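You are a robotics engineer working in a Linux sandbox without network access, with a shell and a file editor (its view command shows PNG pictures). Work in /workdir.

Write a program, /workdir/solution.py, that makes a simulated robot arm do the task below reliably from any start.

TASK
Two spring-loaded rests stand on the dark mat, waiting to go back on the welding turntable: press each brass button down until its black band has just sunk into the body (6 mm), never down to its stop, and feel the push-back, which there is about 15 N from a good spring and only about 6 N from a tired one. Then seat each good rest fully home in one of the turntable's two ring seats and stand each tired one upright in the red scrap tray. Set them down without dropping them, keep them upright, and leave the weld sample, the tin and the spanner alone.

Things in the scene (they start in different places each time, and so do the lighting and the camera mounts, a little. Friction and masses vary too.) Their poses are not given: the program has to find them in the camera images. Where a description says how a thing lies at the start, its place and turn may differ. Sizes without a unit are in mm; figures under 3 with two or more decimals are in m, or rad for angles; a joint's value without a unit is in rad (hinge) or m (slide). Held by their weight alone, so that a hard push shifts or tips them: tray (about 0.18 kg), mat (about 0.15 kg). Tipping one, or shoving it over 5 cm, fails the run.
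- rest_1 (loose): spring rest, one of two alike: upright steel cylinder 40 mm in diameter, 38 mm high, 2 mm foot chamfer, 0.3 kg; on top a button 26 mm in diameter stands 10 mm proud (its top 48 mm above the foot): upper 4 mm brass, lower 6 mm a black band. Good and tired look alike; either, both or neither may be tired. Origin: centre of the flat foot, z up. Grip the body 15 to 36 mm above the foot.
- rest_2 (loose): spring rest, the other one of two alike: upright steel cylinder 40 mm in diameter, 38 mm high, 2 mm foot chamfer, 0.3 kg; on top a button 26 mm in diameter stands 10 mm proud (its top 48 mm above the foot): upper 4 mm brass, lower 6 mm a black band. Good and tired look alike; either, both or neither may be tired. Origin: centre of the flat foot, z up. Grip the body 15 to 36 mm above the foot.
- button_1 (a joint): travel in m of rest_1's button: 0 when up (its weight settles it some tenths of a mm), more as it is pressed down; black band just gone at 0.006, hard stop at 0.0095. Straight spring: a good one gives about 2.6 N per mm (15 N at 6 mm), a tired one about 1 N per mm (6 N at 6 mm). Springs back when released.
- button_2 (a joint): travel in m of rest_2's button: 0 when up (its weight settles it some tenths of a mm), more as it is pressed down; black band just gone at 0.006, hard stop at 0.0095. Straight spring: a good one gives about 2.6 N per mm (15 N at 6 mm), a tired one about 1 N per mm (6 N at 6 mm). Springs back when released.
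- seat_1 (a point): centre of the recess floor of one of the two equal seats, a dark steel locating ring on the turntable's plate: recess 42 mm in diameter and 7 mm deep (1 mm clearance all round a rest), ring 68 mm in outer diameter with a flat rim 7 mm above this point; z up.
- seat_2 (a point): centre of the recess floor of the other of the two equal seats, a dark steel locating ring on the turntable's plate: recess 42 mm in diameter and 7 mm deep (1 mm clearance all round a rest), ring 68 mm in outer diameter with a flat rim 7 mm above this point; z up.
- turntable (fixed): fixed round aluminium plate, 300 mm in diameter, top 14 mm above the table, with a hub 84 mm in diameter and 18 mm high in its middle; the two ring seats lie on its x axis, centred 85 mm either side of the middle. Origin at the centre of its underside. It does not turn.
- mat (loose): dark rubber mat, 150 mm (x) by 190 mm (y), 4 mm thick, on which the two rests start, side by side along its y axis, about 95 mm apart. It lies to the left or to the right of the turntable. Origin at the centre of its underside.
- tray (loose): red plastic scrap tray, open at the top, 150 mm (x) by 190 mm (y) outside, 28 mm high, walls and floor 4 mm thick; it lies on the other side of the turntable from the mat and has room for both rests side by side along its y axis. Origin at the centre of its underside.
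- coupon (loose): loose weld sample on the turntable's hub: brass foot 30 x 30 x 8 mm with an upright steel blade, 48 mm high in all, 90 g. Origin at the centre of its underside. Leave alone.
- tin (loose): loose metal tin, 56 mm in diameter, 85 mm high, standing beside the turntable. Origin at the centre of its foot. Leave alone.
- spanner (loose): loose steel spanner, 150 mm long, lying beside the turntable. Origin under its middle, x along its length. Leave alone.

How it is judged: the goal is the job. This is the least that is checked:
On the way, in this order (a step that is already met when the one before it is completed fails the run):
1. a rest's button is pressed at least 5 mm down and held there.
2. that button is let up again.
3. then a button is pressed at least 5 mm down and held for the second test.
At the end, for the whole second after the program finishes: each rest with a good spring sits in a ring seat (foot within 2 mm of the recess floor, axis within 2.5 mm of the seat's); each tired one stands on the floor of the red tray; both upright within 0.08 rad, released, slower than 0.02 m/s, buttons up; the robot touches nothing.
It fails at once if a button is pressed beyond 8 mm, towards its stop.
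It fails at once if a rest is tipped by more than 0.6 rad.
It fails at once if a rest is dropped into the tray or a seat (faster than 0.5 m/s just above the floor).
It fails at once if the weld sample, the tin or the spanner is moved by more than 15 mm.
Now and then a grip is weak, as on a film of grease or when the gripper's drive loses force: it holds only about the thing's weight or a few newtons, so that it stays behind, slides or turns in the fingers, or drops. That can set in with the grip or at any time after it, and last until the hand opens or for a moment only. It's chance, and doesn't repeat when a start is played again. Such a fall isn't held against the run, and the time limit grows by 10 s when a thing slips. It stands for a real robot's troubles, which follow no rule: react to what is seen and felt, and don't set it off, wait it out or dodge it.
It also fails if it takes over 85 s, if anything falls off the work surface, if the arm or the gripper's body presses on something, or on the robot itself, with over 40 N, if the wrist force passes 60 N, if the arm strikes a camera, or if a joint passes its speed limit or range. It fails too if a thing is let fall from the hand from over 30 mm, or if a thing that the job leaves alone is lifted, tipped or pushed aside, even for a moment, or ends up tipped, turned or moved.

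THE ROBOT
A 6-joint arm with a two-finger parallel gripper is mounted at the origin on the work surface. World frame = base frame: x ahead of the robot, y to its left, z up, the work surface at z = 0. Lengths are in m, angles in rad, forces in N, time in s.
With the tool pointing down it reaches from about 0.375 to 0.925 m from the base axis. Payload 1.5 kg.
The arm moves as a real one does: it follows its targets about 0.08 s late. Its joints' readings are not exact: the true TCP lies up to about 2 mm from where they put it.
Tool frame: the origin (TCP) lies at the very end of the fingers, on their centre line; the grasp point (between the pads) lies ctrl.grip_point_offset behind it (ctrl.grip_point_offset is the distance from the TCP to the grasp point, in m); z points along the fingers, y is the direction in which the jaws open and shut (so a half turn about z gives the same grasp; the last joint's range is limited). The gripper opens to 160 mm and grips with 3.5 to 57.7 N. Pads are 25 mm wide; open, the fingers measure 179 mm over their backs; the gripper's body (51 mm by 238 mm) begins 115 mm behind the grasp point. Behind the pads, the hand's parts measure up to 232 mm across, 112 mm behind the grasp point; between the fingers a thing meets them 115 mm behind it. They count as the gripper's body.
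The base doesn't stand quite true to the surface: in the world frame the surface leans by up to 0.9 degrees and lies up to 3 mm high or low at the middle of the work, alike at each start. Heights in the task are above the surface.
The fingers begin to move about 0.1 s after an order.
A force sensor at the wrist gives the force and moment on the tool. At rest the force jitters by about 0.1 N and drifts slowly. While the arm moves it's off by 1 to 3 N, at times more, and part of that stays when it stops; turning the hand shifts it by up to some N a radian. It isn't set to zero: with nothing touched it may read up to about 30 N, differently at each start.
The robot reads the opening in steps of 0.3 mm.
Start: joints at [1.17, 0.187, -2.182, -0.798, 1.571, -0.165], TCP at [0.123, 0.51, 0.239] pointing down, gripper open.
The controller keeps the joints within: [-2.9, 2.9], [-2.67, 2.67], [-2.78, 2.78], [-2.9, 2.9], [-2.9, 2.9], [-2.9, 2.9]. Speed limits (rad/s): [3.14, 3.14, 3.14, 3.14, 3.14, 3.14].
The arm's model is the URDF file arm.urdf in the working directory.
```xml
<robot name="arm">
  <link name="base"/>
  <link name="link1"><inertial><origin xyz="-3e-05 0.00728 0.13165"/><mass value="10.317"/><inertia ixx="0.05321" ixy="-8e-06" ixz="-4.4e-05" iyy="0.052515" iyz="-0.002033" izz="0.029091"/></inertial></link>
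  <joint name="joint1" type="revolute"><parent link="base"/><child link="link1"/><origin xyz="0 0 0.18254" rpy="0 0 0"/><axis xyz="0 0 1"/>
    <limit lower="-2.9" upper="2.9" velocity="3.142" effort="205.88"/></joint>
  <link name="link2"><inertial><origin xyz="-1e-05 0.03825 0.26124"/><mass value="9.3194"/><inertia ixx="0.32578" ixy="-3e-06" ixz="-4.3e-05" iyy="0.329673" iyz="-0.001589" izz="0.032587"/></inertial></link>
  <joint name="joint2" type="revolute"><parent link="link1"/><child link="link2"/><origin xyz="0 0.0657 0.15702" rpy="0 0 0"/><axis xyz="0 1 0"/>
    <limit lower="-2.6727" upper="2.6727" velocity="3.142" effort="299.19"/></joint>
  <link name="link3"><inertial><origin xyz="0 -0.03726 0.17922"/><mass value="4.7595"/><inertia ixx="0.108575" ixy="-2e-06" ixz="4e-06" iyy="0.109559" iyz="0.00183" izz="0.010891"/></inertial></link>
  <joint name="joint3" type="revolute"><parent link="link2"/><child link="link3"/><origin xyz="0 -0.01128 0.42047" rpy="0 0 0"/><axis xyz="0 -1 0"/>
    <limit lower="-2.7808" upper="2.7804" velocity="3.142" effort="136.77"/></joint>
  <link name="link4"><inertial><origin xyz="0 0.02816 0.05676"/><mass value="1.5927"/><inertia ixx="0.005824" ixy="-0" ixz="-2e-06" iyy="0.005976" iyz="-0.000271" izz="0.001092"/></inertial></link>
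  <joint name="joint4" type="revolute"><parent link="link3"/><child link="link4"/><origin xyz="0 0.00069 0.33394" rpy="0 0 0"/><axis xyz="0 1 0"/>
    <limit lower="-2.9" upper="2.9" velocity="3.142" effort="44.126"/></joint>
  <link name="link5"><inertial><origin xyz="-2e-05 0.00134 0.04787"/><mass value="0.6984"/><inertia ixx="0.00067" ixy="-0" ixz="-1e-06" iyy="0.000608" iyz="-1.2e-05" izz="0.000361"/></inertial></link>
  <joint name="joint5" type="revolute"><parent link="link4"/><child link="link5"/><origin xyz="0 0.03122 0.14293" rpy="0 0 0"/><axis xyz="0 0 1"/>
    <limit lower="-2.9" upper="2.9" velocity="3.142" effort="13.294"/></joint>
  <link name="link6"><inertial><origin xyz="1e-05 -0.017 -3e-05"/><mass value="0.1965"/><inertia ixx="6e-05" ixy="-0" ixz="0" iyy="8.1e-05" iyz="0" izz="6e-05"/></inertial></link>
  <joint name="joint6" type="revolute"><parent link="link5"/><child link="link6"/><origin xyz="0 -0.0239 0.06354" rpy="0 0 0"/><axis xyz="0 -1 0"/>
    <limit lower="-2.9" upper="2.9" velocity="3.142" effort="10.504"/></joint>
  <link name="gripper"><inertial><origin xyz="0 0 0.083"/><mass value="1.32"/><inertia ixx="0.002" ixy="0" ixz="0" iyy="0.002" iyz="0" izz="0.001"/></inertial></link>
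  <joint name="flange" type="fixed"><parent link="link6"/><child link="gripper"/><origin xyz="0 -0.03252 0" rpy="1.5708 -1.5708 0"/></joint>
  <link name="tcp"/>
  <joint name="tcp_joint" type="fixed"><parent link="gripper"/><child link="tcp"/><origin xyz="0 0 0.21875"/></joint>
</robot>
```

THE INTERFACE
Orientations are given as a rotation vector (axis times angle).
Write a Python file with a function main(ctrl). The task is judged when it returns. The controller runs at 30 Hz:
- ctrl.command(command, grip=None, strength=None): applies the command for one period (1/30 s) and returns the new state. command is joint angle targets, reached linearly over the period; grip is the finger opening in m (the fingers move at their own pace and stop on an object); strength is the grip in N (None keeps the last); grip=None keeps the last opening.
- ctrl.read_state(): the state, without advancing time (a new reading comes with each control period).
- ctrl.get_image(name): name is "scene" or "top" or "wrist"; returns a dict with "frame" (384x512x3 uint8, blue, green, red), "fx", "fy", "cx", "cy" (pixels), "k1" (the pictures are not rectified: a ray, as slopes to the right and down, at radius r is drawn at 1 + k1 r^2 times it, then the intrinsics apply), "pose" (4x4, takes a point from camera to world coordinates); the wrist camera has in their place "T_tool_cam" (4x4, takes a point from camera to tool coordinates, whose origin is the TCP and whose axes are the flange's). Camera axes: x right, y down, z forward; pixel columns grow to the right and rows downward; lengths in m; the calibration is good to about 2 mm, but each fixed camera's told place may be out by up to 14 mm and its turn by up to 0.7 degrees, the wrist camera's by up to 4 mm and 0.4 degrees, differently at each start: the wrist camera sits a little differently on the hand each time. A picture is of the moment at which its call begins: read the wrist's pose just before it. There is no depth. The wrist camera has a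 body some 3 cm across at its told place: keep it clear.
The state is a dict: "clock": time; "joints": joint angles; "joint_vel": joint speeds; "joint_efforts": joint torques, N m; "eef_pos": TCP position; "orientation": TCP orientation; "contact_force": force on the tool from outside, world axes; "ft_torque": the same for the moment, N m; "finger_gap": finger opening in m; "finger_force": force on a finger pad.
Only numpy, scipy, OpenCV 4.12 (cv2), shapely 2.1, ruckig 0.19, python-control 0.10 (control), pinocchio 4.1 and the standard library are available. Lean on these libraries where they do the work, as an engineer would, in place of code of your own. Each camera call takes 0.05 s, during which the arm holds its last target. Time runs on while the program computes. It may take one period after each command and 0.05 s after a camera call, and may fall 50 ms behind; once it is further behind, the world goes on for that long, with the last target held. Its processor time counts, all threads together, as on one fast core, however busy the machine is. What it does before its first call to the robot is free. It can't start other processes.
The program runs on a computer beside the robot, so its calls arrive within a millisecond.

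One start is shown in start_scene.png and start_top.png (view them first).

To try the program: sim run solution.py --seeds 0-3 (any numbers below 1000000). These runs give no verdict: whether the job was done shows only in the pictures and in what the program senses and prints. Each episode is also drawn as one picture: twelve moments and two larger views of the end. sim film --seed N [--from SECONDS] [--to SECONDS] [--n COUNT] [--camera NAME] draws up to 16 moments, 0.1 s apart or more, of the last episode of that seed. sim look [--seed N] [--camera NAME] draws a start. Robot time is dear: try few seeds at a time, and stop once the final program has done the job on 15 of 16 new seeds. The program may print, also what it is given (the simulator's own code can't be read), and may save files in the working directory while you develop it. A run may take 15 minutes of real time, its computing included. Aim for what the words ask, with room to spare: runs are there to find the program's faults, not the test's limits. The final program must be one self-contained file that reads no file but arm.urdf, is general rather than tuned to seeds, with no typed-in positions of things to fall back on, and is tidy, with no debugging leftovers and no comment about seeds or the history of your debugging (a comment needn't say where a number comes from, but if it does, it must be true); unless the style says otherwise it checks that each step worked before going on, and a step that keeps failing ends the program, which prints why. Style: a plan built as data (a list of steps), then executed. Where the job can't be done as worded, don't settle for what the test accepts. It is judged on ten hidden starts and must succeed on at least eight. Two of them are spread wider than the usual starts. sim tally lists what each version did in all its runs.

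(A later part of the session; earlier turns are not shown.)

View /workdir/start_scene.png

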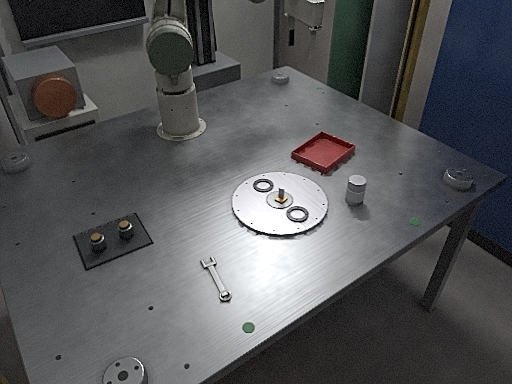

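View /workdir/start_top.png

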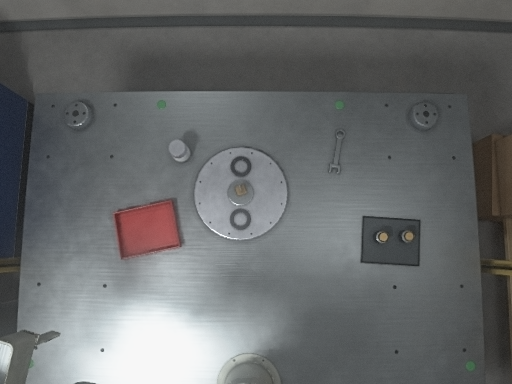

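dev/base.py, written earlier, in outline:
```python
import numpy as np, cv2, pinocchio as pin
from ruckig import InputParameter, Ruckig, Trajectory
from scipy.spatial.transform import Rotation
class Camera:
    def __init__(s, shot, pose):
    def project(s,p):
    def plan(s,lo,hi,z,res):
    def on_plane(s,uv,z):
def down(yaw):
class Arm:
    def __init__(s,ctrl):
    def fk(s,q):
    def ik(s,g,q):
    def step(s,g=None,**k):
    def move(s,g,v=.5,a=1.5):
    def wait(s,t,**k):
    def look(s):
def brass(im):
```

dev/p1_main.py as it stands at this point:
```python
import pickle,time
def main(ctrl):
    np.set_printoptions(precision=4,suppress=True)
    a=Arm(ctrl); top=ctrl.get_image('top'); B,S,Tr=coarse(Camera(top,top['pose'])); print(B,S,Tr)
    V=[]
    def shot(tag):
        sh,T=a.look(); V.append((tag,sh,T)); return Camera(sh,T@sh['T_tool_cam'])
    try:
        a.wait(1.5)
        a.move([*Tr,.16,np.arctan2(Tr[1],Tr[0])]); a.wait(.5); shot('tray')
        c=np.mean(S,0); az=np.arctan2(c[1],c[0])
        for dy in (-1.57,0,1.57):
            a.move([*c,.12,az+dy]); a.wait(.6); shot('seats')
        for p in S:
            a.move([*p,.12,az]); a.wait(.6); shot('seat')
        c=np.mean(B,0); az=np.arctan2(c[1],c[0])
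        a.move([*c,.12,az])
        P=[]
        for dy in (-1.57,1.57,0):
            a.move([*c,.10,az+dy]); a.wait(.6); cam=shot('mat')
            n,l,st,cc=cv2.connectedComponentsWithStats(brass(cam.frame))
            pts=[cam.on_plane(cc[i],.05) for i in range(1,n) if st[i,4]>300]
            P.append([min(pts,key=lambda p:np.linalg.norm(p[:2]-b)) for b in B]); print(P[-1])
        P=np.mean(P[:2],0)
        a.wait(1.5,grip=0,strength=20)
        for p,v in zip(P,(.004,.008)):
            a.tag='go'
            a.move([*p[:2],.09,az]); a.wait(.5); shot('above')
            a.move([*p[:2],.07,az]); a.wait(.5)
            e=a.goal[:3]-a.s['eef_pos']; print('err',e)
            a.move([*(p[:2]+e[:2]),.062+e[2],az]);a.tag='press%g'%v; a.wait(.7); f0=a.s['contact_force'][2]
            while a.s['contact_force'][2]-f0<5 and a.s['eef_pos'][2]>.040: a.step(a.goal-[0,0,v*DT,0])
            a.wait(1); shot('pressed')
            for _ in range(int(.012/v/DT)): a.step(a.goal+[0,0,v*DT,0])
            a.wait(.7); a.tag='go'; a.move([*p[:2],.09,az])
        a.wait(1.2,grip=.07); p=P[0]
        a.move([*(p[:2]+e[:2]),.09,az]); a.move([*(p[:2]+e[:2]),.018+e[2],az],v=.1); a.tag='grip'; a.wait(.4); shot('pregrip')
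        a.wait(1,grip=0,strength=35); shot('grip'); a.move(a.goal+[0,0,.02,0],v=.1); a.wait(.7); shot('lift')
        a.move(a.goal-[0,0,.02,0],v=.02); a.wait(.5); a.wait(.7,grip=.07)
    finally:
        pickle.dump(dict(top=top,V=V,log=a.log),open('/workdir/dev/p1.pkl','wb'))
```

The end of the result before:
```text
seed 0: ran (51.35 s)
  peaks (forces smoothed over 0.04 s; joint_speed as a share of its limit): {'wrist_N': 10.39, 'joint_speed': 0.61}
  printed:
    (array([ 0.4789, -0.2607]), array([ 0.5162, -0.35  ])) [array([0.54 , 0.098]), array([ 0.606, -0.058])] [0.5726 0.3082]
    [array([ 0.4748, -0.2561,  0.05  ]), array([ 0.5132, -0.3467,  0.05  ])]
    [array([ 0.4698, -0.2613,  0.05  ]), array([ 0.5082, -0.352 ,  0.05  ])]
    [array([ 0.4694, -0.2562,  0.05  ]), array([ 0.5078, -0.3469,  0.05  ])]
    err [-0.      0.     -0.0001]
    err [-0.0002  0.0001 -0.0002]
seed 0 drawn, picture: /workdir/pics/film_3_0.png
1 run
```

```bash
cd /workdir; cp dev/p1.pkl dev/p1_0.pkl; python - <<'E'
import pickle,cv2,numpy as np
d=pickle.load(open('dev/p1.pkl','rb'))
I=[cv2.putText(v[1]['frame'].copy(),v[0],(5,20),0,.7,(0,255,255),2) for v in d['V']]
while len(I)%4: I.append(I[0]*0)
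cv2.imwrite('dev/m.png',np.vstack([np.hstack(I[i:i+4]) for i in range(0,len(I),4)]))
try:
    import matplotlib; print('mpl')
except Exception as e: print(e)
E
```

View /workdir/dev/m.png

```text
mpl
```

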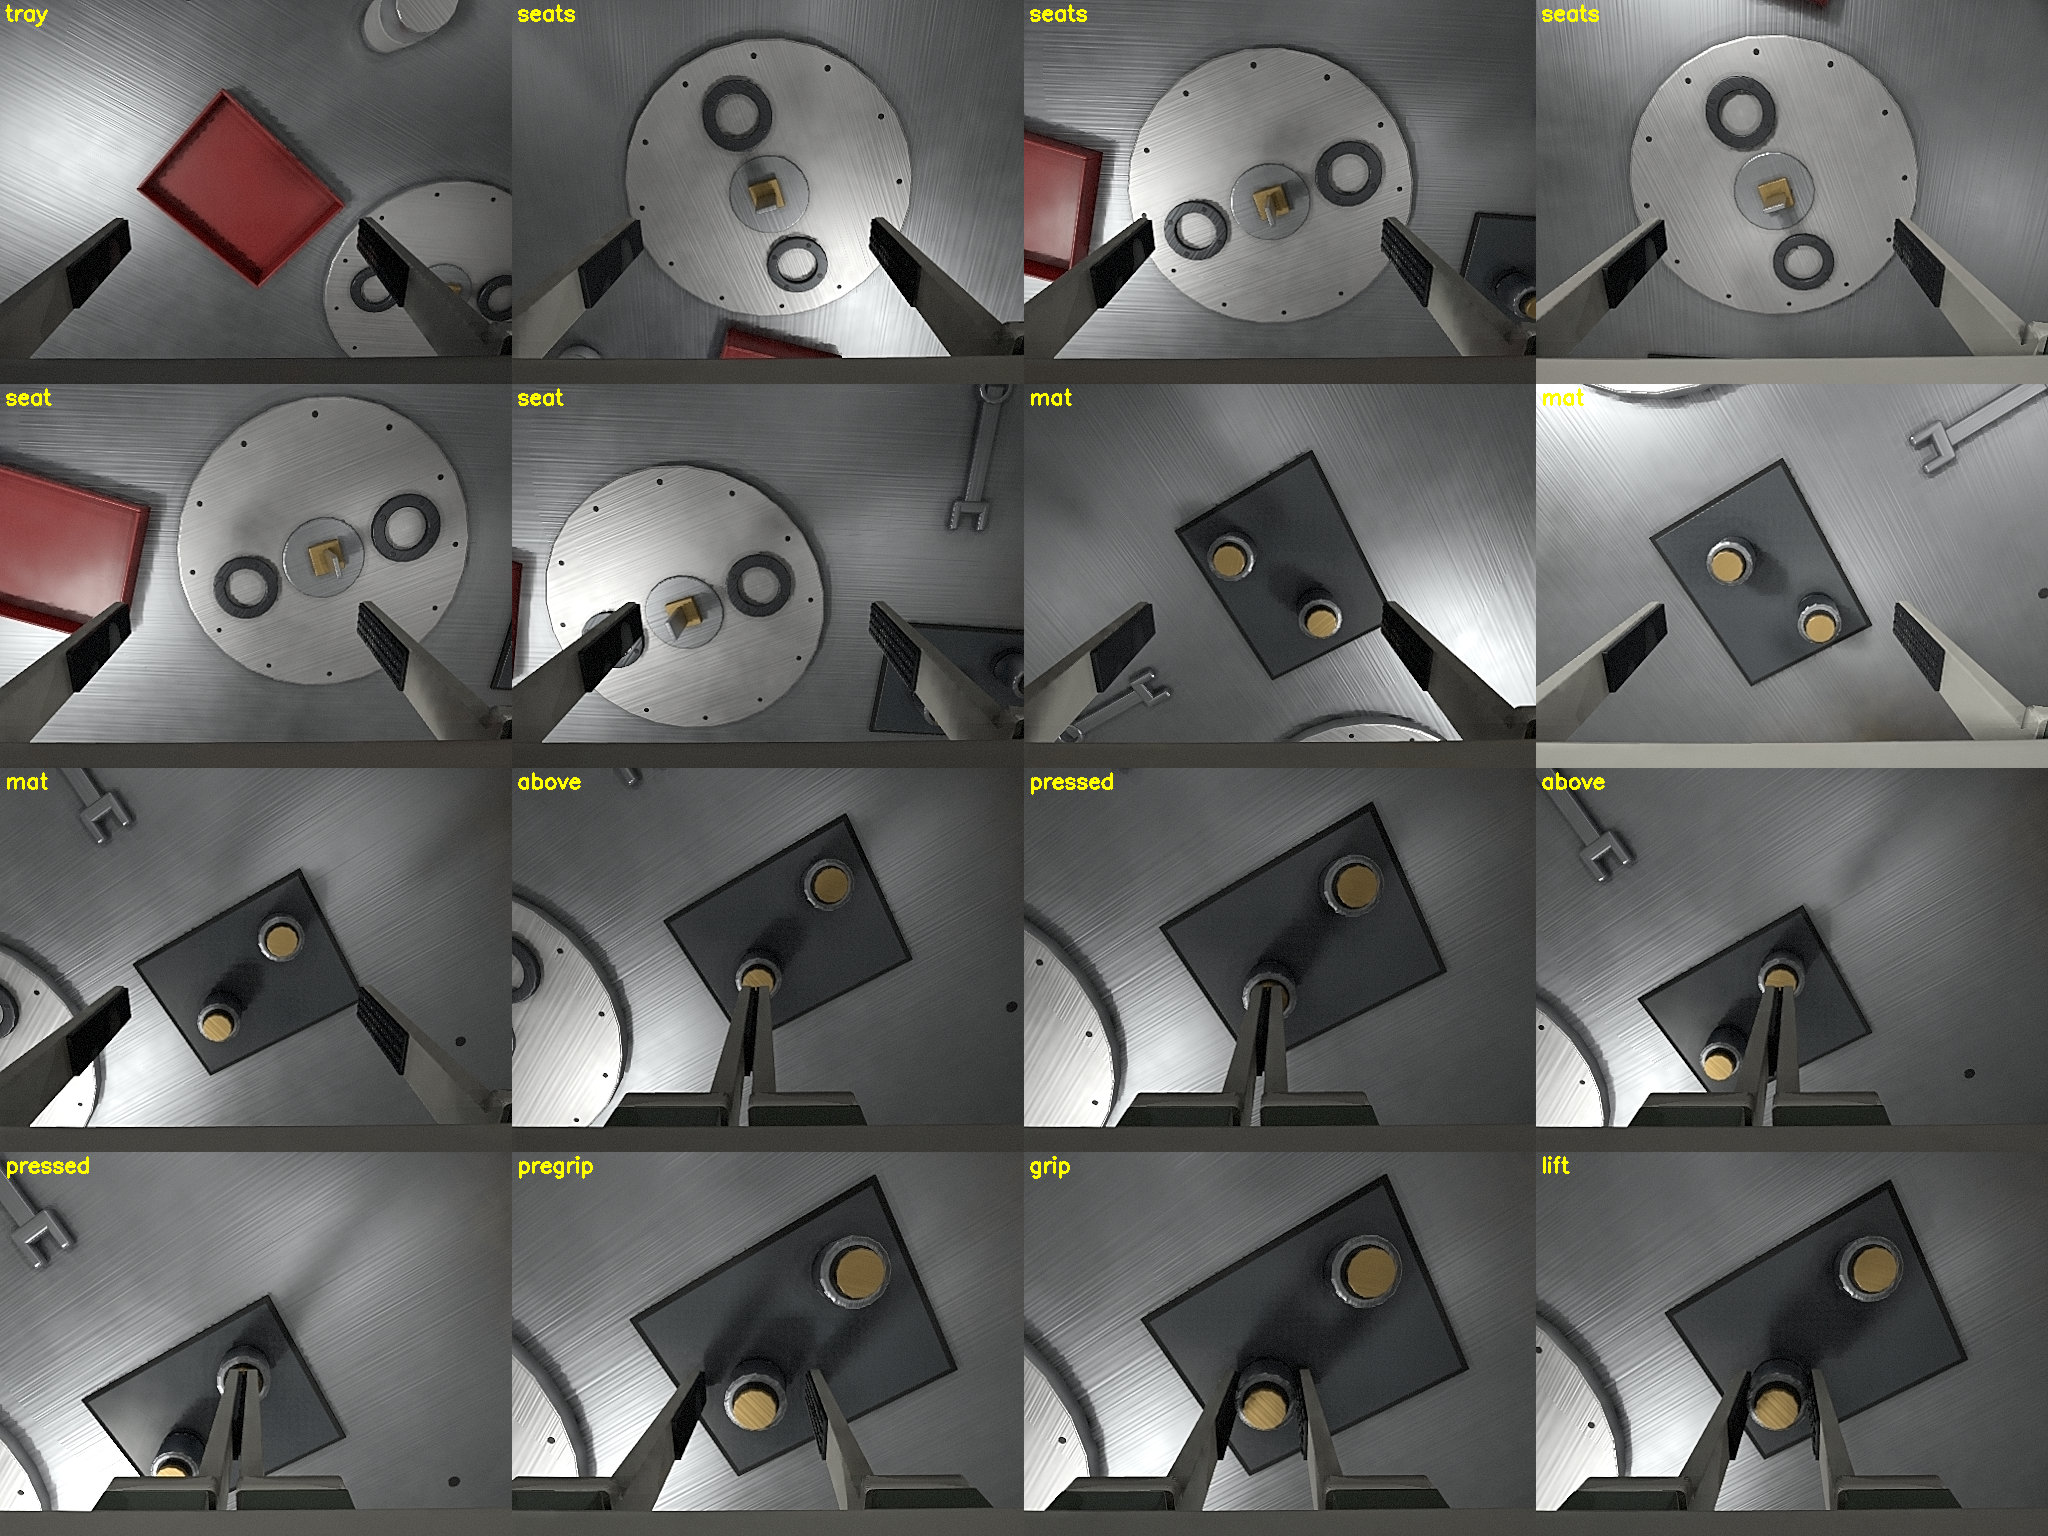

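```bash
cd /workdir; cat > dev/plot.py <<'E'
import pickle,numpy as np,matplotlib; matplotlib.use('Agg'); import matplotlib.pyplot as P
d=pickle.load(open('dev/p1.pkl','rb')); L=d['log']
g=lambda k:np.array([l[4][k] for l in L]); t=g('clock'); G=np.array([l[1] for l in L]); tag=np.array([l[0] for l in L])
f,a=P.subplots(4,2,figsize=(20,15)); a=a.ravel()
F=g('contact_force'); a[0].plot(t,F-F[0]); a[0].grid()
a[1].plot(t,(g('eef_pos')-G[:,:3])*1e3); a[1].set_ylim(-4,4); a[1].grid()
for i,k in enumerate(('press0.004','press0.008')):
    m=tag==k; a[2+i].plot(g('eef_pos')[m,2]*1e3,F[m]-F[m][10],'.-'); a[2+i].grid()
    a[4+i].plot(t[m],(g('eef_pos')-G[:,:3])[m]*1e3,'.-');a[4+i].plot(t[m],(F[m]-F[m][10])[:,2],'k');a[4+i].grid()
m=tag=='grip'; a[6].plot(t[m],F[m]-F[m][0]); a[6].grid(); a[7].plot(t[m],g('finger_gap')[m]*1e3); a[7].plot(t[m],g('finger_force')[m]); a[7].plot(t[m],g('eef_pos')[m,2]*1e3);a[7].grid()
P.tight_layout();P.savefig('dev/m.png',dpi=90)
E
python dev/plot.py
```

View /workdir/dev/m.png

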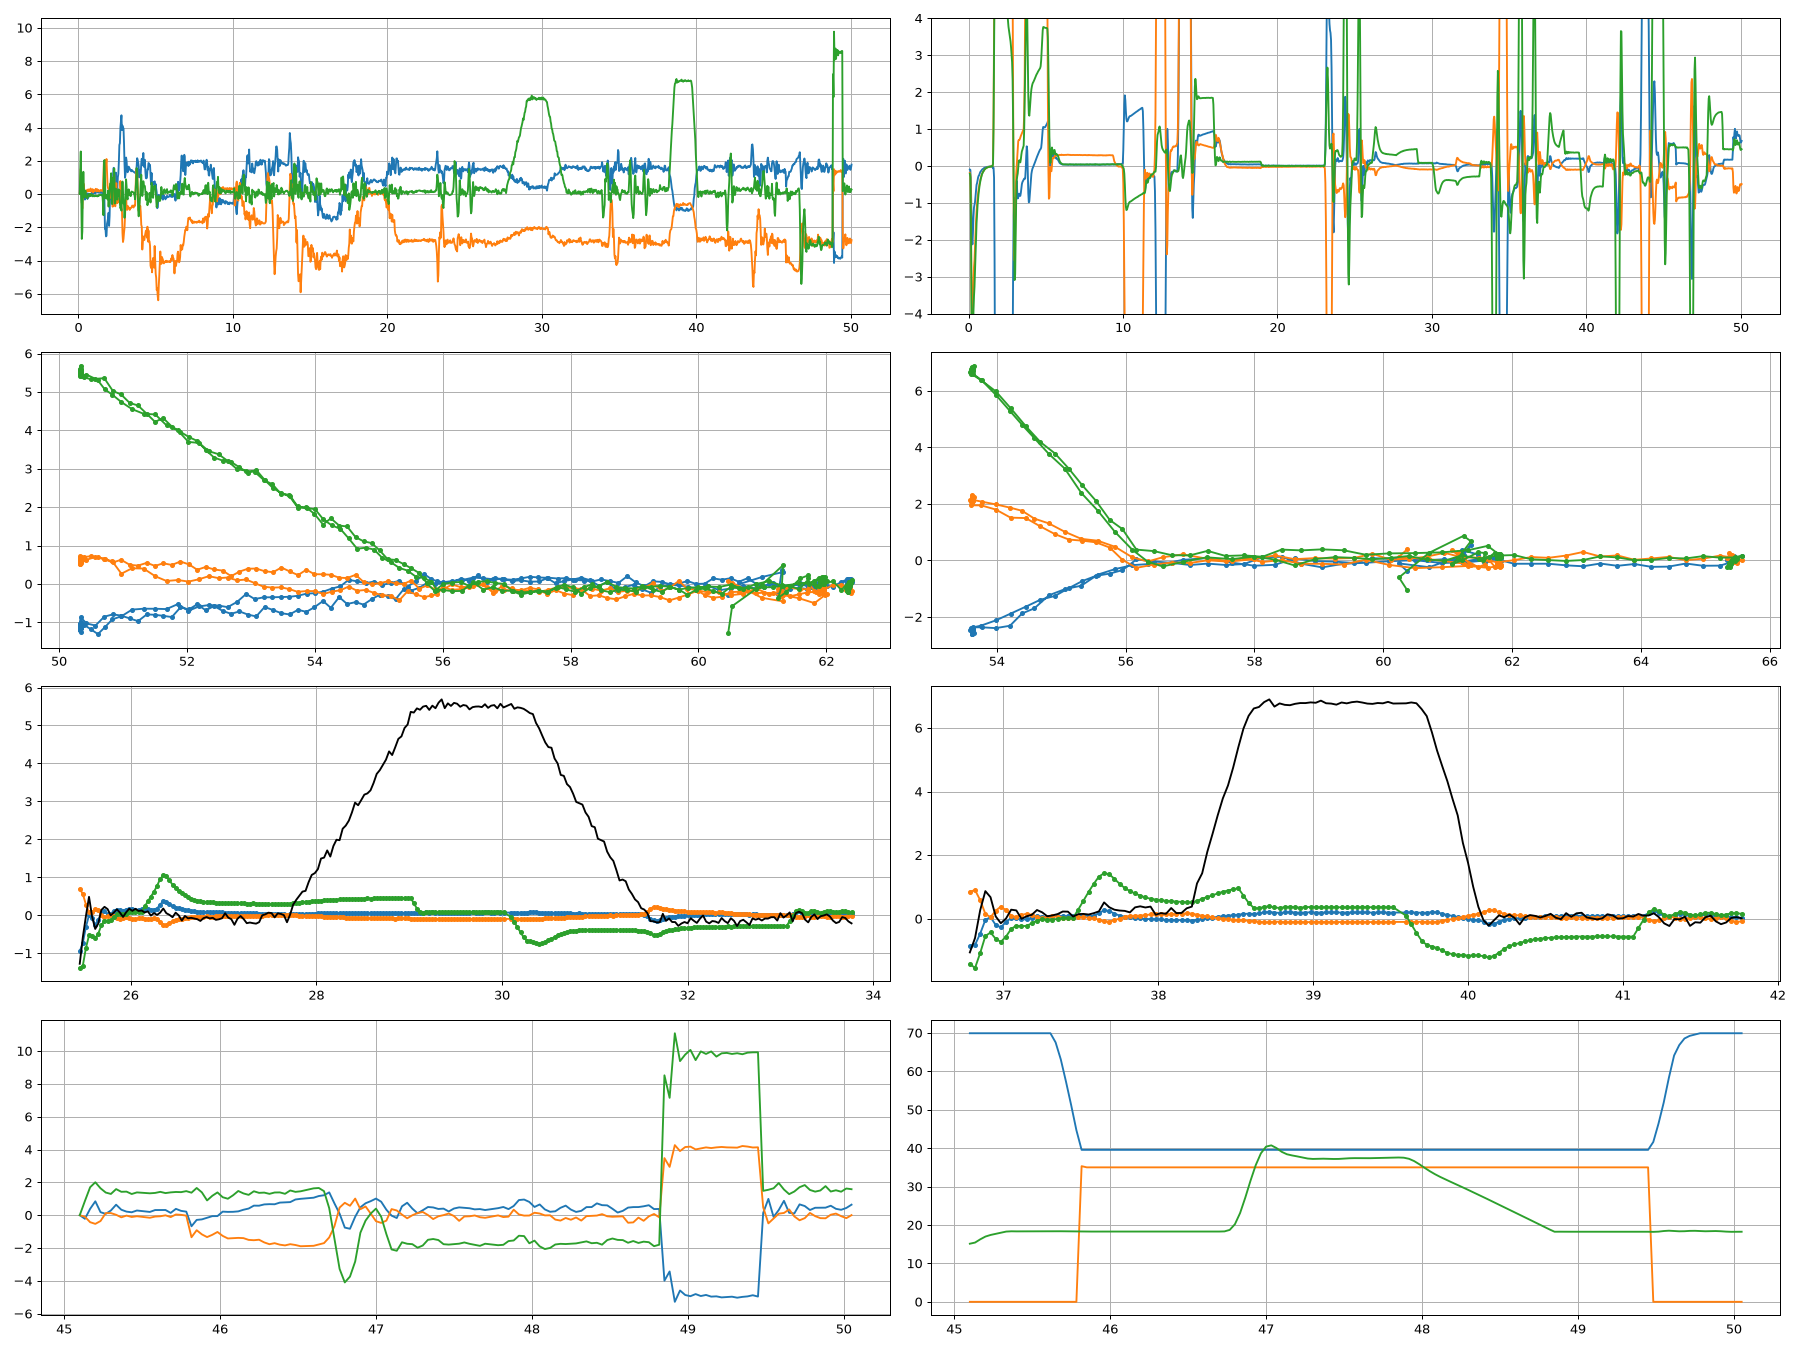

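```bash
cd /workdir; cat > dev/z.py <<'E'
import sys; sys.path.insert(0,'dev')
from base import *; import pickle
d=pickle.load(open('dev/p1_0.pkl','rb')); V=d['V']; T=[]
def crop(i,c,z,h):
    cam=Camera(V[i][1],V[i][2]@V[i][1]['T_tool_cam']); c=np.array(c); T.append(cv2.resize(cam.plan(c-h,c+h,z,h/150),(300,300)))
for i in (1,2,3,4,5): crop(i,(.535,.098),.023,.05)
for i in (1,2,3,4,5): crop(i,(.602,-.058),.023,.05)
for i in (6,7,8,13,14): crop(i,(.472,-.259),.056,.03)
for i in (6,7,8,13,14): crop(i,(.511,-.349),.056,.03)
cv2.imwrite('dev/m.png',np.vstack([np.hstack(T[i:i+5]) for i in range(0,20,5)]))
E
python dev/z.py
```

View /workdir/dev/m.png

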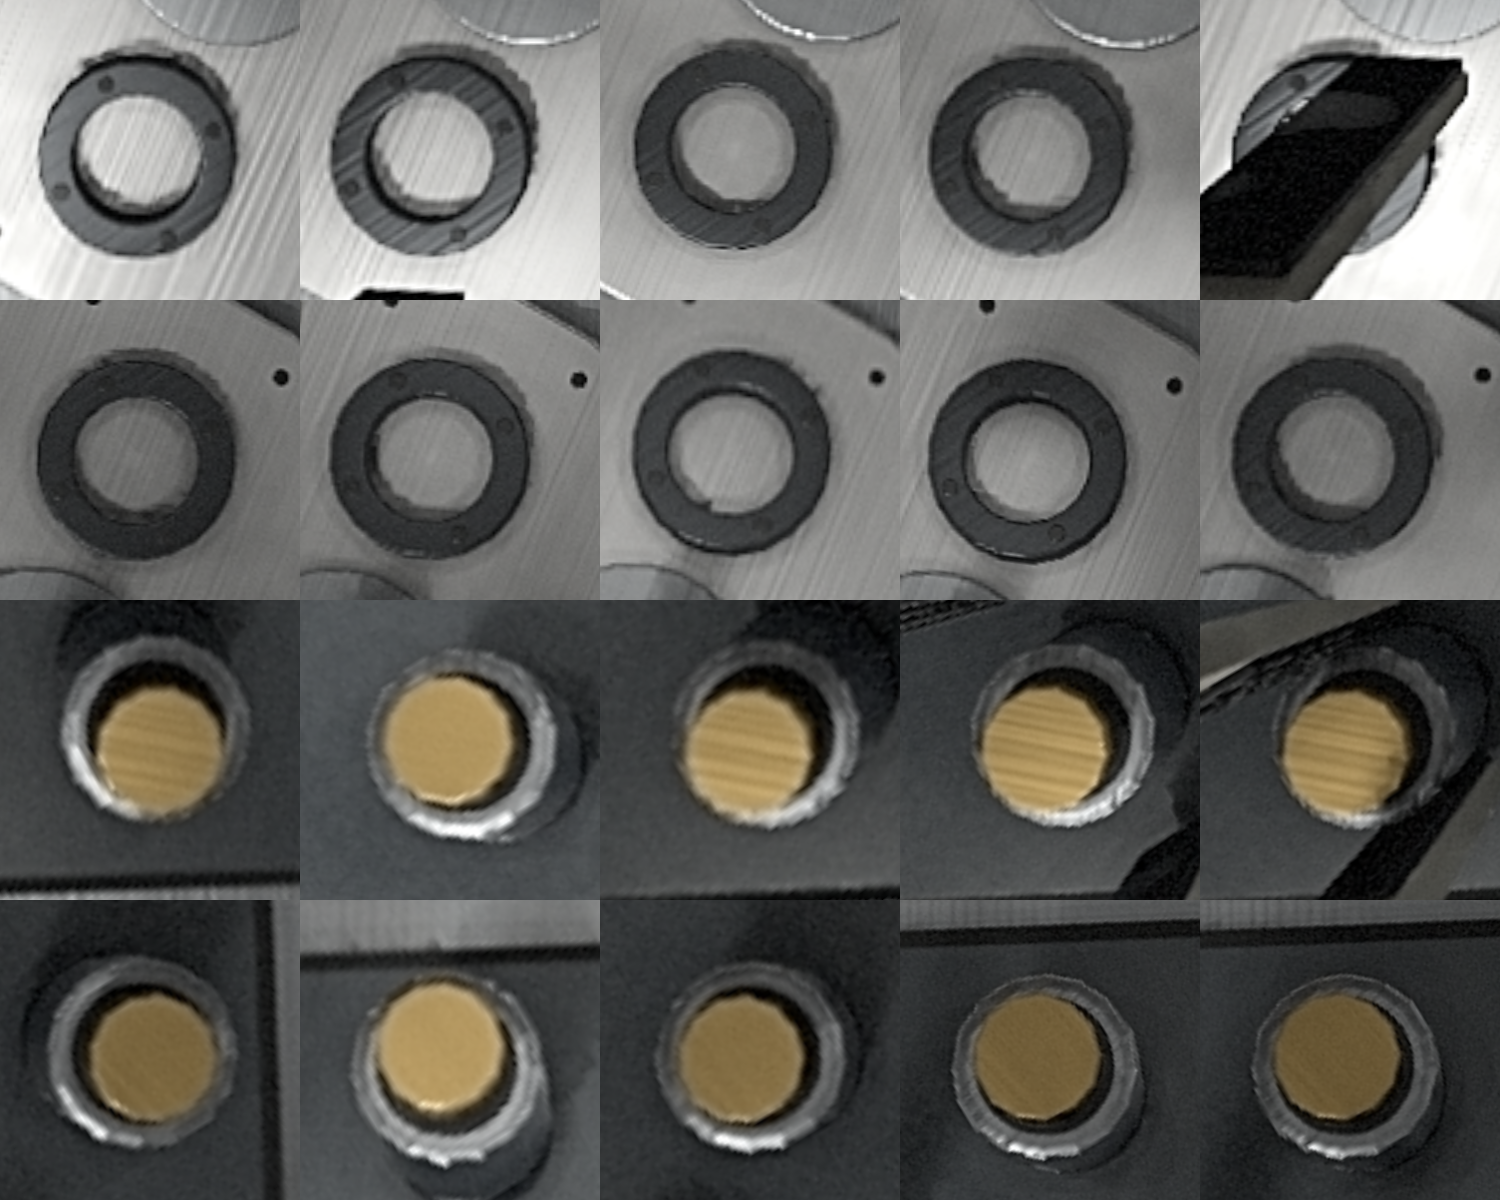

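```bash
cd /workdir; cat > dev/ba.py <<'E'
import sys; sys.path.insert(0,'dev')
from base import *; import pickle,time
from scipy.optimize import least_squares
np.set_printoptions(precision=2,suppress=True,linewidth=150)
d=pickle.load(open('dev/p1_0.pkl','rb')); V=d['V']
def yellow(f): f=f.astype(np.float32); return (f[...,2]+f[...,1])/2-f[...,0]
def dark(f): return -np.log(cv2.cvtColor(f,cv2.COLOR_BGR2GRAY).astype(np.float32)+10)
def fit(cam,c,ch,edges):
    im=ch(cam.frame); c=np.array(c,float)
    th=np.linspace(0,2*np.pi,72,endpoint=False); n=np.c_[np.cos(th),np.sin(th),0*th]
    for w in (.005,.002,.0012):
        off=np.linspace(-w,w,41); N=[];E=[];S=[]
        for R,side,wall in edges:
            eye=cam.pose[:3,3]; k=wall/(eye[2]-c[2]+wall)
            low=R*(1-k)+k*(n@(eye-c)); r=np.maximum(R,low) if side>0 else np.minimum(R,low)
            def smp(dd): return cv2.remap(im,cam.project(c+n[:,None]*(r[:,None]+off+dd)[...,None]).astype(np.float32),None,cv2.INTER_CUBIC)
            g=side*(smp(-.0006)-smp(.0006))
            N.append(n[:,:2]);E.append(off[g.argmax(1)]);S.append(np.full(72,side))
        A=np.c_[np.vstack(N),np.concatenate(S)];E=np.concatenate(E)
        x=np.zeros(3); W=np.ones(len(E))
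        for i in range(12):
            x=np.linalg.lstsq(A*W[:,None],E*W,rcond=None)[0]; res=E-A@x; W=1/np.sqrt(1+(res/.0003)**2)
        c[:2]+=x[:2]
    return c,x[2],np.mean(abs(res)<.0006)
for wall in (0,.002,.004):
  obs=[]
  L=[np.array(p) for p in [(.535,.098,.023),(.602,-.058,.023),(.472,-.259,.056),(.511,-.349,.056)]]
  for j,idx in enumerate([(1,2,3,4),(1,2,3,4,5),(6,7,8,9,13),(6,7,8,9,13)]):
    for i in idx:
        cam=Camera(V[i][1],V[i][2]@V[i][1]['T_tool_cam'])
        c,dr,q=fit(cam,L[j],dark,[(.034,1,.007),(.021,-1,.007)]) if j<2 else fit(cam,L[j],yellow,[(.0127,1,wall)])
        if wall==0: print(j,i,c*1e3,round(dr*1e3,2),round(q,2))
        if q>.55 and (j,i)!=(2,9): obs.append((j,i,cam.project(c)))
  def res(x):
    D=np.eye(4); D[:3,:3]=Rotation.from_rotvec(x[3:6]).as_matrix(); D[:3,3]=x[:3]; P=x[6:].reshape(-1,3)
    return np.r_[np.concatenate([Camera(V[i][1],V[i][2]@V[i][1]['T_tool_cam']@D).project(P[j])-uv for j,i,uv in obs])/.3,x[:3]/.0025,x[3:6]/.005]
  r=least_squares(res,np.r_[np.zeros(6),np.ravel(L)],x_scale=.001)
  print(wall,r.cost,r.x[:6]*1e3); P=r.x[6:].reshape(-1,3); print(P*1e3,np.linalg.norm(P[0]-P[1])); print((r.fun[:-6]*.3).reshape(-1,2).T)
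E
python dev/ba.py
```

```text
0 1 [530.52 101.62  23.  ] -1.08 0.84
0 2 [529.55  98.63  23.  ] 0.67 0.53
0 3 [528.87  97.51  23.  ] -0.5 0.78
0 4 [529.08  98.3   23.  ] 0.18 0.52
1 1 [597.67 -54.61  23.  ] -0.49 0.82
1 2 [595.24 -56.03  23.  ] -0.43 0.75
1 3 [596.   -58.85  23.  ] -1.0 0.9
1 4 [595.42 -56.93  23.  ] 0.19 0.47
1 5 [596.86 -58.53  23.  ] 1.0 0.61
2 6 [ 473.98 -259.42   56.  ] -0.01 0.93
2 7 [ 471.88 -260.91   56.  ] 0.08 0.93
2 8 [ 471.92 -258.81   56.  ] 0.01 0.85
2 9 [ 471.73 -259.36   56.  ] -0.1 0.75
2 13 [ 471.08 -259.23   56.  ] -0.08 0.99
3 6 [ 511.37 -347.5    56.  ] -0.05 0.89
3 7 [ 509.13 -349.3    56.  ] 0.04 0.99
3 8 [ 509.42 -347.29   56.  ] -0.09 0.94
3 9 [ 508.91 -347.11   56.  ] -0.17 0.99
3 13 [ 508.42 -347.6    56.  ] -0.2 1.0
0 26.795773887180452 [-2.47 -2.59 -0.67  1.46 10.96 -4.54]
[[ 528.64  100.21   19.47]
 [ 597.88  -58.27   17.53]
 [ 472.11 -259.25   51.42]
 [ 510.9  -349.37   51.67]] 0.17295928568749477
[[ 0.02  0.02  0.04  0.15  0.14 -1.05  0.38 -0.05  0.1   0.02 -0.16  0.49  0.51  0.16 -0.59]
 [ 0.    0.   -0.96 -0.23 -0.2   0.35  0.33  0.16  0.23 -0.48  0.03  0.29 -0.12  0.49  0.08]]
0.002 25.722252995526656 [-2.39 -2.7  -0.7   1.16 10.65 -4.47]
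[[ 528.64  100.23   19.45]
 [ 597.88  -58.27   17.52]
 [ 472.11 -259.19   52.13]
 [ 510.95 -349.37   52.48]] 0.1729786224447724
[[ 0.04  0.04  0.06  0.17  0.17 -1.03  0.32  0.01 -0.    0.04 -0.2   0.47  0.55  0.15 -0.58]
 [ 0.01  0.   -0.94 -0.22 -0.21  0.36  0.22  0.12  0.32 -0.45  0.03  0.25 -0.06  0.5   0.05]]
0.004 27.14131113018317 [-2.23 -2.65 -0.68  1.16 10.14 -4.83]
[[ 528.65  100.17   19.62]
 [ 597.88  -58.24   17.66]
 [ 472.13 -259.21   53.07]
 [ 510.93 -349.33   53.45]] 0.17288897028850034
[[ 0.04  0.03  0.06  0.18  0.16 -1.07  0.32 -0.03  0.06  0.02 -0.23  0.48  0.6   0.13 -0.56]
 [ 0.01  0.   -0.97 -0.22 -0.21  0.35  0.25  0.13  0.39 -0.52  0.04  0.2  -0.07  0.49  0.09]]
```

```bash
cd /workdir; cat > dev/ba2.py <<'E'
import sys; sys.path.insert(0,'dev')
from base import *; import pickle,time
from scipy.optimize import least_squares, minimize
np.set_printoptions(precision=2,suppress=True,linewidth=170)
d=pickle.load(open('dev/p1_0.pkl','rb')); V=d['V']
def yellow(f): f=f.astype(np.float32); return ((f[...,2]+f[...,1])/2-f[...,0])/40
def dark(f): return -np.log(cv2.cvtColor(f,cv2.COLOR_BGR2GRAY).astype(np.float32)+10)/.3
T=[]
def fit(cam,c,ch,edges):
    im=ch(cam.frame); c=np.array(c,float)
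    th=np.linspace(0,2*np.pi,90,endpoint=False); n=np.c_[np.cos(th),np.sin(th),0*th]
    def grad(c,s,off):
        G=[]
        for R,side,wall in edges:
            R=R*s
            eye=cam.pose[:3,3]; k=wall/(eye[2]-c[2]+wall)
            low=R*(1-k)+k*(n@(eye-c)); r=np.maximum(R,low) if side>0 else np.minimum(R,low)
            def smp(dd): return cv2.remap(im,cam.project(c+n[:,None]*(r[:,None]+off+dd)[...,None]).astype(np.float32),None,cv2.INTER_CUBIC)
            G.append(np.tanh(side*(smp(-.0006)-smp(.0006))))
        return np.vstack(G)
    off=np.arange(-100,101)*1e-4
    G=grad(c,1,off); N=np.tile(n[:,:2],(len(edges),1))
    D=np.mgrid[-60:61:4,-60:61:4].reshape(2,-1).T
    sc=G[np.arange(len(G)),np.rint(D@N.T).astype(int)+100].mean(1); c[:2]+=D[sc.argmax()]*1e-4
    r=minimize(lambda x:-grad(c+[x[0],x[1],0],1+x[2]/.03,np.zeros(1)).mean(),np.zeros(3),method='Nelder-Mead',options=dict(initial_simplex=np.vstack([np.zeros(3),np.eye(3)*4e-4]),xatol=3e-5,fatol=1))
    c[:2]+=r.x[:2]; s=1+r.x[2]/.03
    T.append(cv2.resize(np.uint8(127+127*grad(c,s,off[50:151])),(200,360)))
    return c,s,-r.fun
obs=[]
L=[np.array(p) for p in [(.530,.098,.021),(.597,-.058,.021),(.472,-.259,.056),(.511,-.349,.056)]]
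for j,idx in enumerate([(1,2,3,4),(1,2,3,4,5),(6,7,8,13),(6,7,8,9,13)]):
    for i in idx:
        cam=Camera(V[i][1],V[i][2]@V[i][1]['T_tool_cam']); t=time.time()
        c,dr,q=fit(cam,L[j],dark,[(.034,1,.007),(.021,-1,.007)]) if j<2 else fit(cam,L[j],yellow,[(.0127,1,.002)])
        print(j,i,c*1e3,round(dr,3),round(q,2),round(time.time()-t,3))
        obs.append((j,i,cam.project(c)))
cv2.imwrite('dev/m.png',np.vstack([np.hstack(T[:9]),np.hstack(T[9:])]))
for sf,touch in((1e-5,0),(.02,0),(1e-5,1),(.02,1)):
  def res(x):
    D=np.eye(4); D[:3,:3]=Rotation.from_rotvec(x[3:6]).as_matrix(); D[:3,3]=x[:3]; P=x[7:].reshape(-1,3)
    o=[]
    for j,i,uv in obs:
        c=Camera(V[i][1],V[i][2]@V[i][1]['T_tool_cam']@D); c.f=c.f*(1+x[6]); o.append(c.project(P[j])-uv)
    return np.r_[np.concatenate(o)/.3,x[:3]/.0025,x[3:6]/.005,x[6]/sf,touch*(P[2:,2]-[.0558,.0563])/.0005]
  r=least_squares(res,np.r_[np.zeros(7),np.ravel(L)],x_scale=.001)
  print(sf,touch,r.cost,r.x[:7]*1e3); P=r.x[7:].reshape(-1,3); print(P*1e3,np.linalg.norm(P[0]-P[1])); print((r.fun[:-9]*.3).reshape(-1,2).T)
E
python dev/ba2.py
```

View /workdir/dev/m.png

```text
0 1 [531.07 100.71  21.  ] 0.99 0.67 0.023
0 2 [526.75 101.27  21.  ] 0.99 0.7 0.017
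0 3 [528.61  97.73  21.  ] 0.998 0.78 0.015
0 4 [526.62 100.22  21.  ] 0.991 0.69 0.017
1 1 [597.85 -54.45  21.  ] 1.002 0.76 0.015
1 2 [594.42 -56.22  21.  ] 0.996 0.78 0.016
1 3 [596.05 -59.88  21.  ] 0.994 0.77 0.015
1 4 [594.   -56.64  21.  ] 0.992 0.78 0.016
1 5 [594.76 -55.38  21.  ] 0.997 0.71 0.015
2 6 [ 474.14 -258.86   56.  ] 0.987 0.42 0.009
2 7 [ 471.67 -260.85   56.  ] 0.996 0.48 0.008
2 8 [ 471.91 -258.56   56.  ] 0.99 0.42 0.008
2 13 [ 470.87 -258.94   56.  ] 0.978 0.56 0.008
3 6 [ 511.62 -347.26   56.  ] 0.993 0.4 0.008
3 7 [ 509.02 -349.75   56.  ] 0.985 0.45 0.008
3 8 [ 509.09 -347.31   56.  ] 0.994 0.45 0.008
3 9 [ 508.77 -347.32   56.  ] 0.985 0.35 0.008
3 13 [ 508.27 -347.74   56.  ] 0.972 0.52 0.008
1e-05 0 11.095932208494261 [-2.25 -2.58 -0.69 -2.38 10.45 -5.3  -0.  ]
[[ 528.95   99.24   21.48]
 [ 597.36  -56.41   23.75]
 [ 472.46 -259.67   54.92]
 [ 510.71 -348.68   55.3 ]] 0.17003725837751169
[[ 0.46  0.43 -0.14 -0.04 -0.15 -0.07 -0.08  0.01 -0.03  0.03 -0.12 -0.08  0.05 -0.22 -0.   -0.04  0.11 -0.04]
 [ 0.59 -0.39  0.1  -0.27 -0.14  0.02 -0.08 -0.08  0.15  0.06  0.07  0.19 -0.24 -0.03 -0.07 -0.06  0.12  0.09]]
0.02 0 10.450449245450097 [-2.12 -2.31 -0.61 -2.7  10.05 -5.19 -6.23]
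[[ 528.95   99.32   23.11]
 [ 597.39  -56.47   25.36]
 [ 472.46 -259.67   56.25]
 [ 510.7  -348.66   56.64]] 0.17016924785446774
[[ 0.44  0.47 -0.12 -0.09 -0.18 -0.06 -0.04 -0.01  0.04 -0.02 -0.09 -0.03 -0.04 -0.17 -0.07 -0.08  0.06  0.08]
 [ 0.59 -0.39  0.12 -0.24 -0.1   0.04 -0.1  -0.05  0.16 -0.01  0.08  0.09 -0.12 -0.01 -0.15 -0.03  0.15 -0.01]]
1e-05 1 11.170210085254523 [-2.24 -2.35 -1.54 -2.39 10.41 -5.29 -0.  ]
[[ 528.95   99.23   22.4 ]
 [ 597.35  -56.41   24.65]
 [ 472.46 -259.67   55.82]
 [ 510.71 -348.67   56.25]] 0.17002127824989252
[[ 0.46  0.43 -0.14 -0.03 -0.14 -0.07 -0.08  0.01 -0.04  0.03 -0.12 -0.08  0.05 -0.22 -0.   -0.04  0.11 -0.03]
 [ 0.59 -0.39  0.1  -0.27 -0.15  0.02 -0.09 -0.08  0.16  0.06  0.07  0.19 -0.25 -0.01 -0.06 -0.05  0.12  0.08]]
0.02 1 10.466945909267453 [-2.12 -2.41 -0.32 -2.69 10.07 -5.2  -5.92]
[[ 528.95   99.31   22.71]
 [ 597.39  -56.47   24.97]
 [ 472.45 -259.66   55.84]
 [ 510.7  -348.67   56.27]] 0.1701695493416672
[[ 0.44  0.47 -0.12 -0.09 -0.18 -0.06 -0.04 -0.01  0.04 -0.01 -0.1  -0.03 -0.04 -0.18 -0.06 -0.08  0.06  0.08]
 [ 0.59 -0.39  0.12 -0.24 -0.1   0.04 -0.09 -0.05  0.16 -0.02  0.07  0.09 -0.13 -0.01 -0.14 -0.03  0.15 -0.01]]
```

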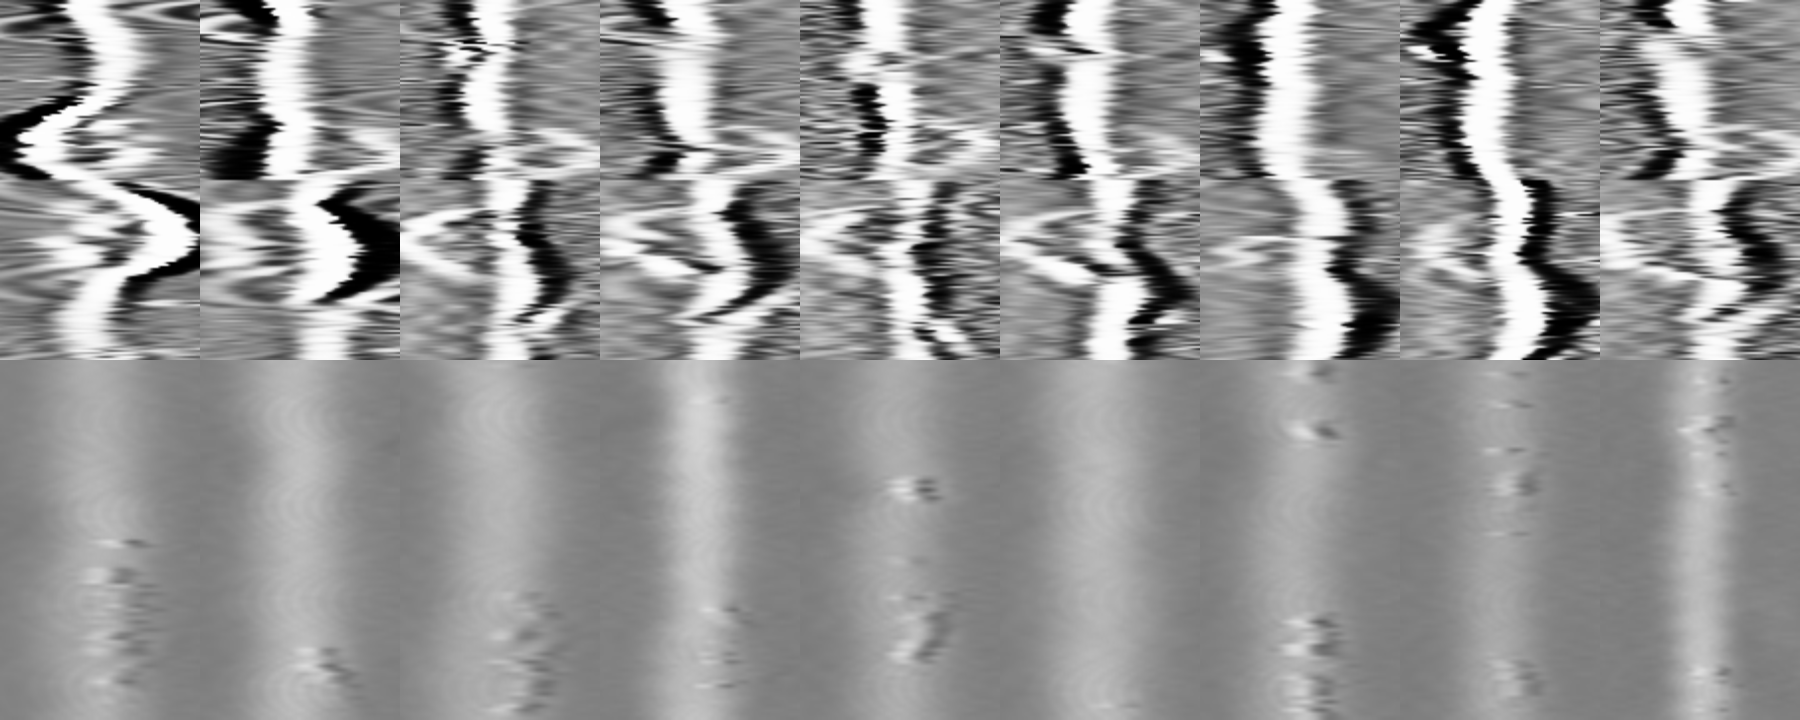

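```bash
cd /workdir; python - <<'E'
import pickle,numpy as np,matplotlib; matplotlib.use('Agg'); import matplotlib.pyplot as P
d=pickle.load(open('dev/p1_0.pkl','rb')); L=d['log']
g=lambda k:np.array([l[4][k] for l in L]); t=g('clock'); Q=np.array([l[2] for l in L]); q=g('joints')
f,a=P.subplots(6,1,figsize=(20,14))
for i in range(6): a[i].plot(t,(q-Q)[:,i]*1e3); a[i].plot(t,np.gradient(Q[:,i],t)*10,'r',lw=.5); a[i].set_ylim(-8,8); a[i].grid()
P.tight_layout();P.savefig('dev/m.png',dpi=90)
E
mkdir -p dev/tops; for s in $(seq 100 147); do p=$(sim look --seed $s --camera top | awk '{print $2}'); mv $p dev/tops/$s.png; done; ls dev/tops | wc -l
```

View /workdir/dev/m.png

```text
48
```

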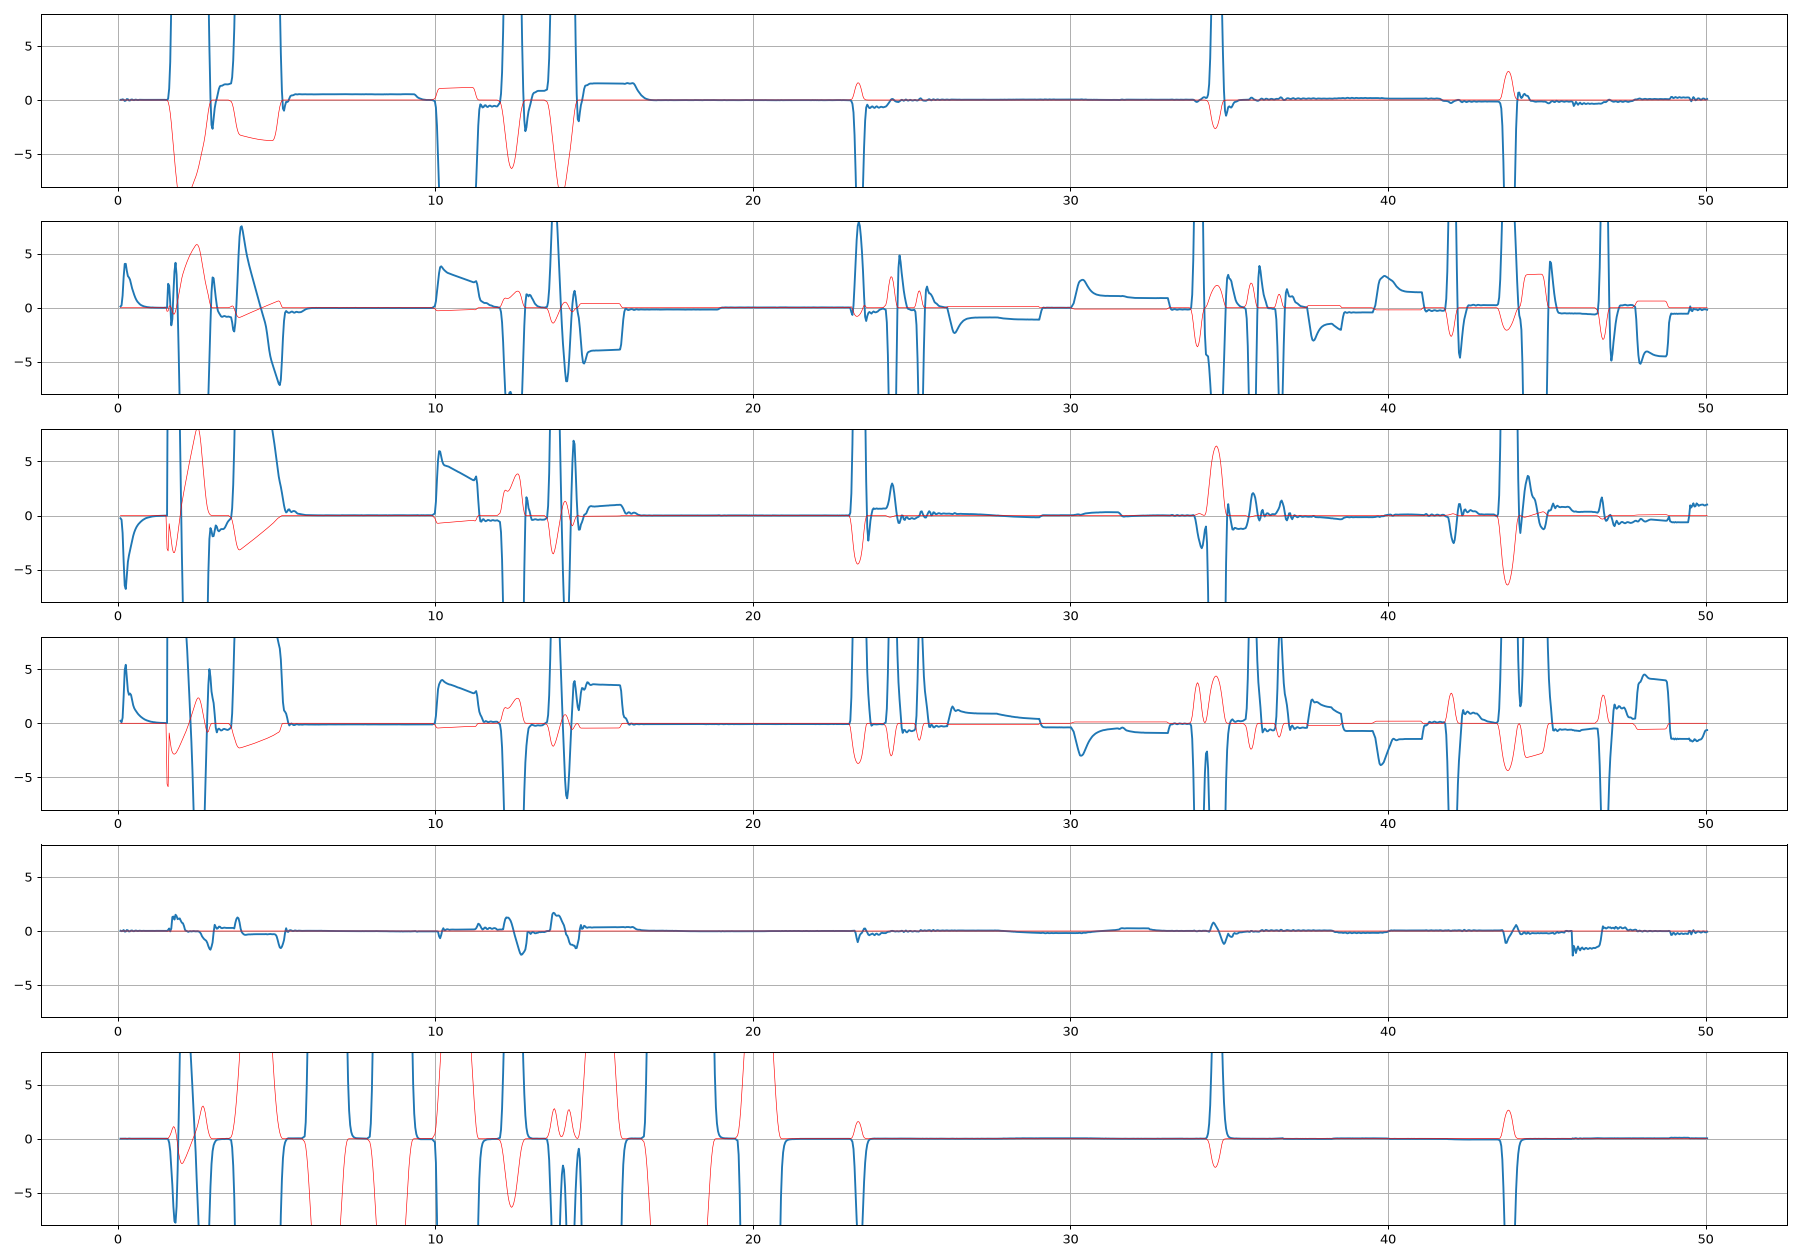

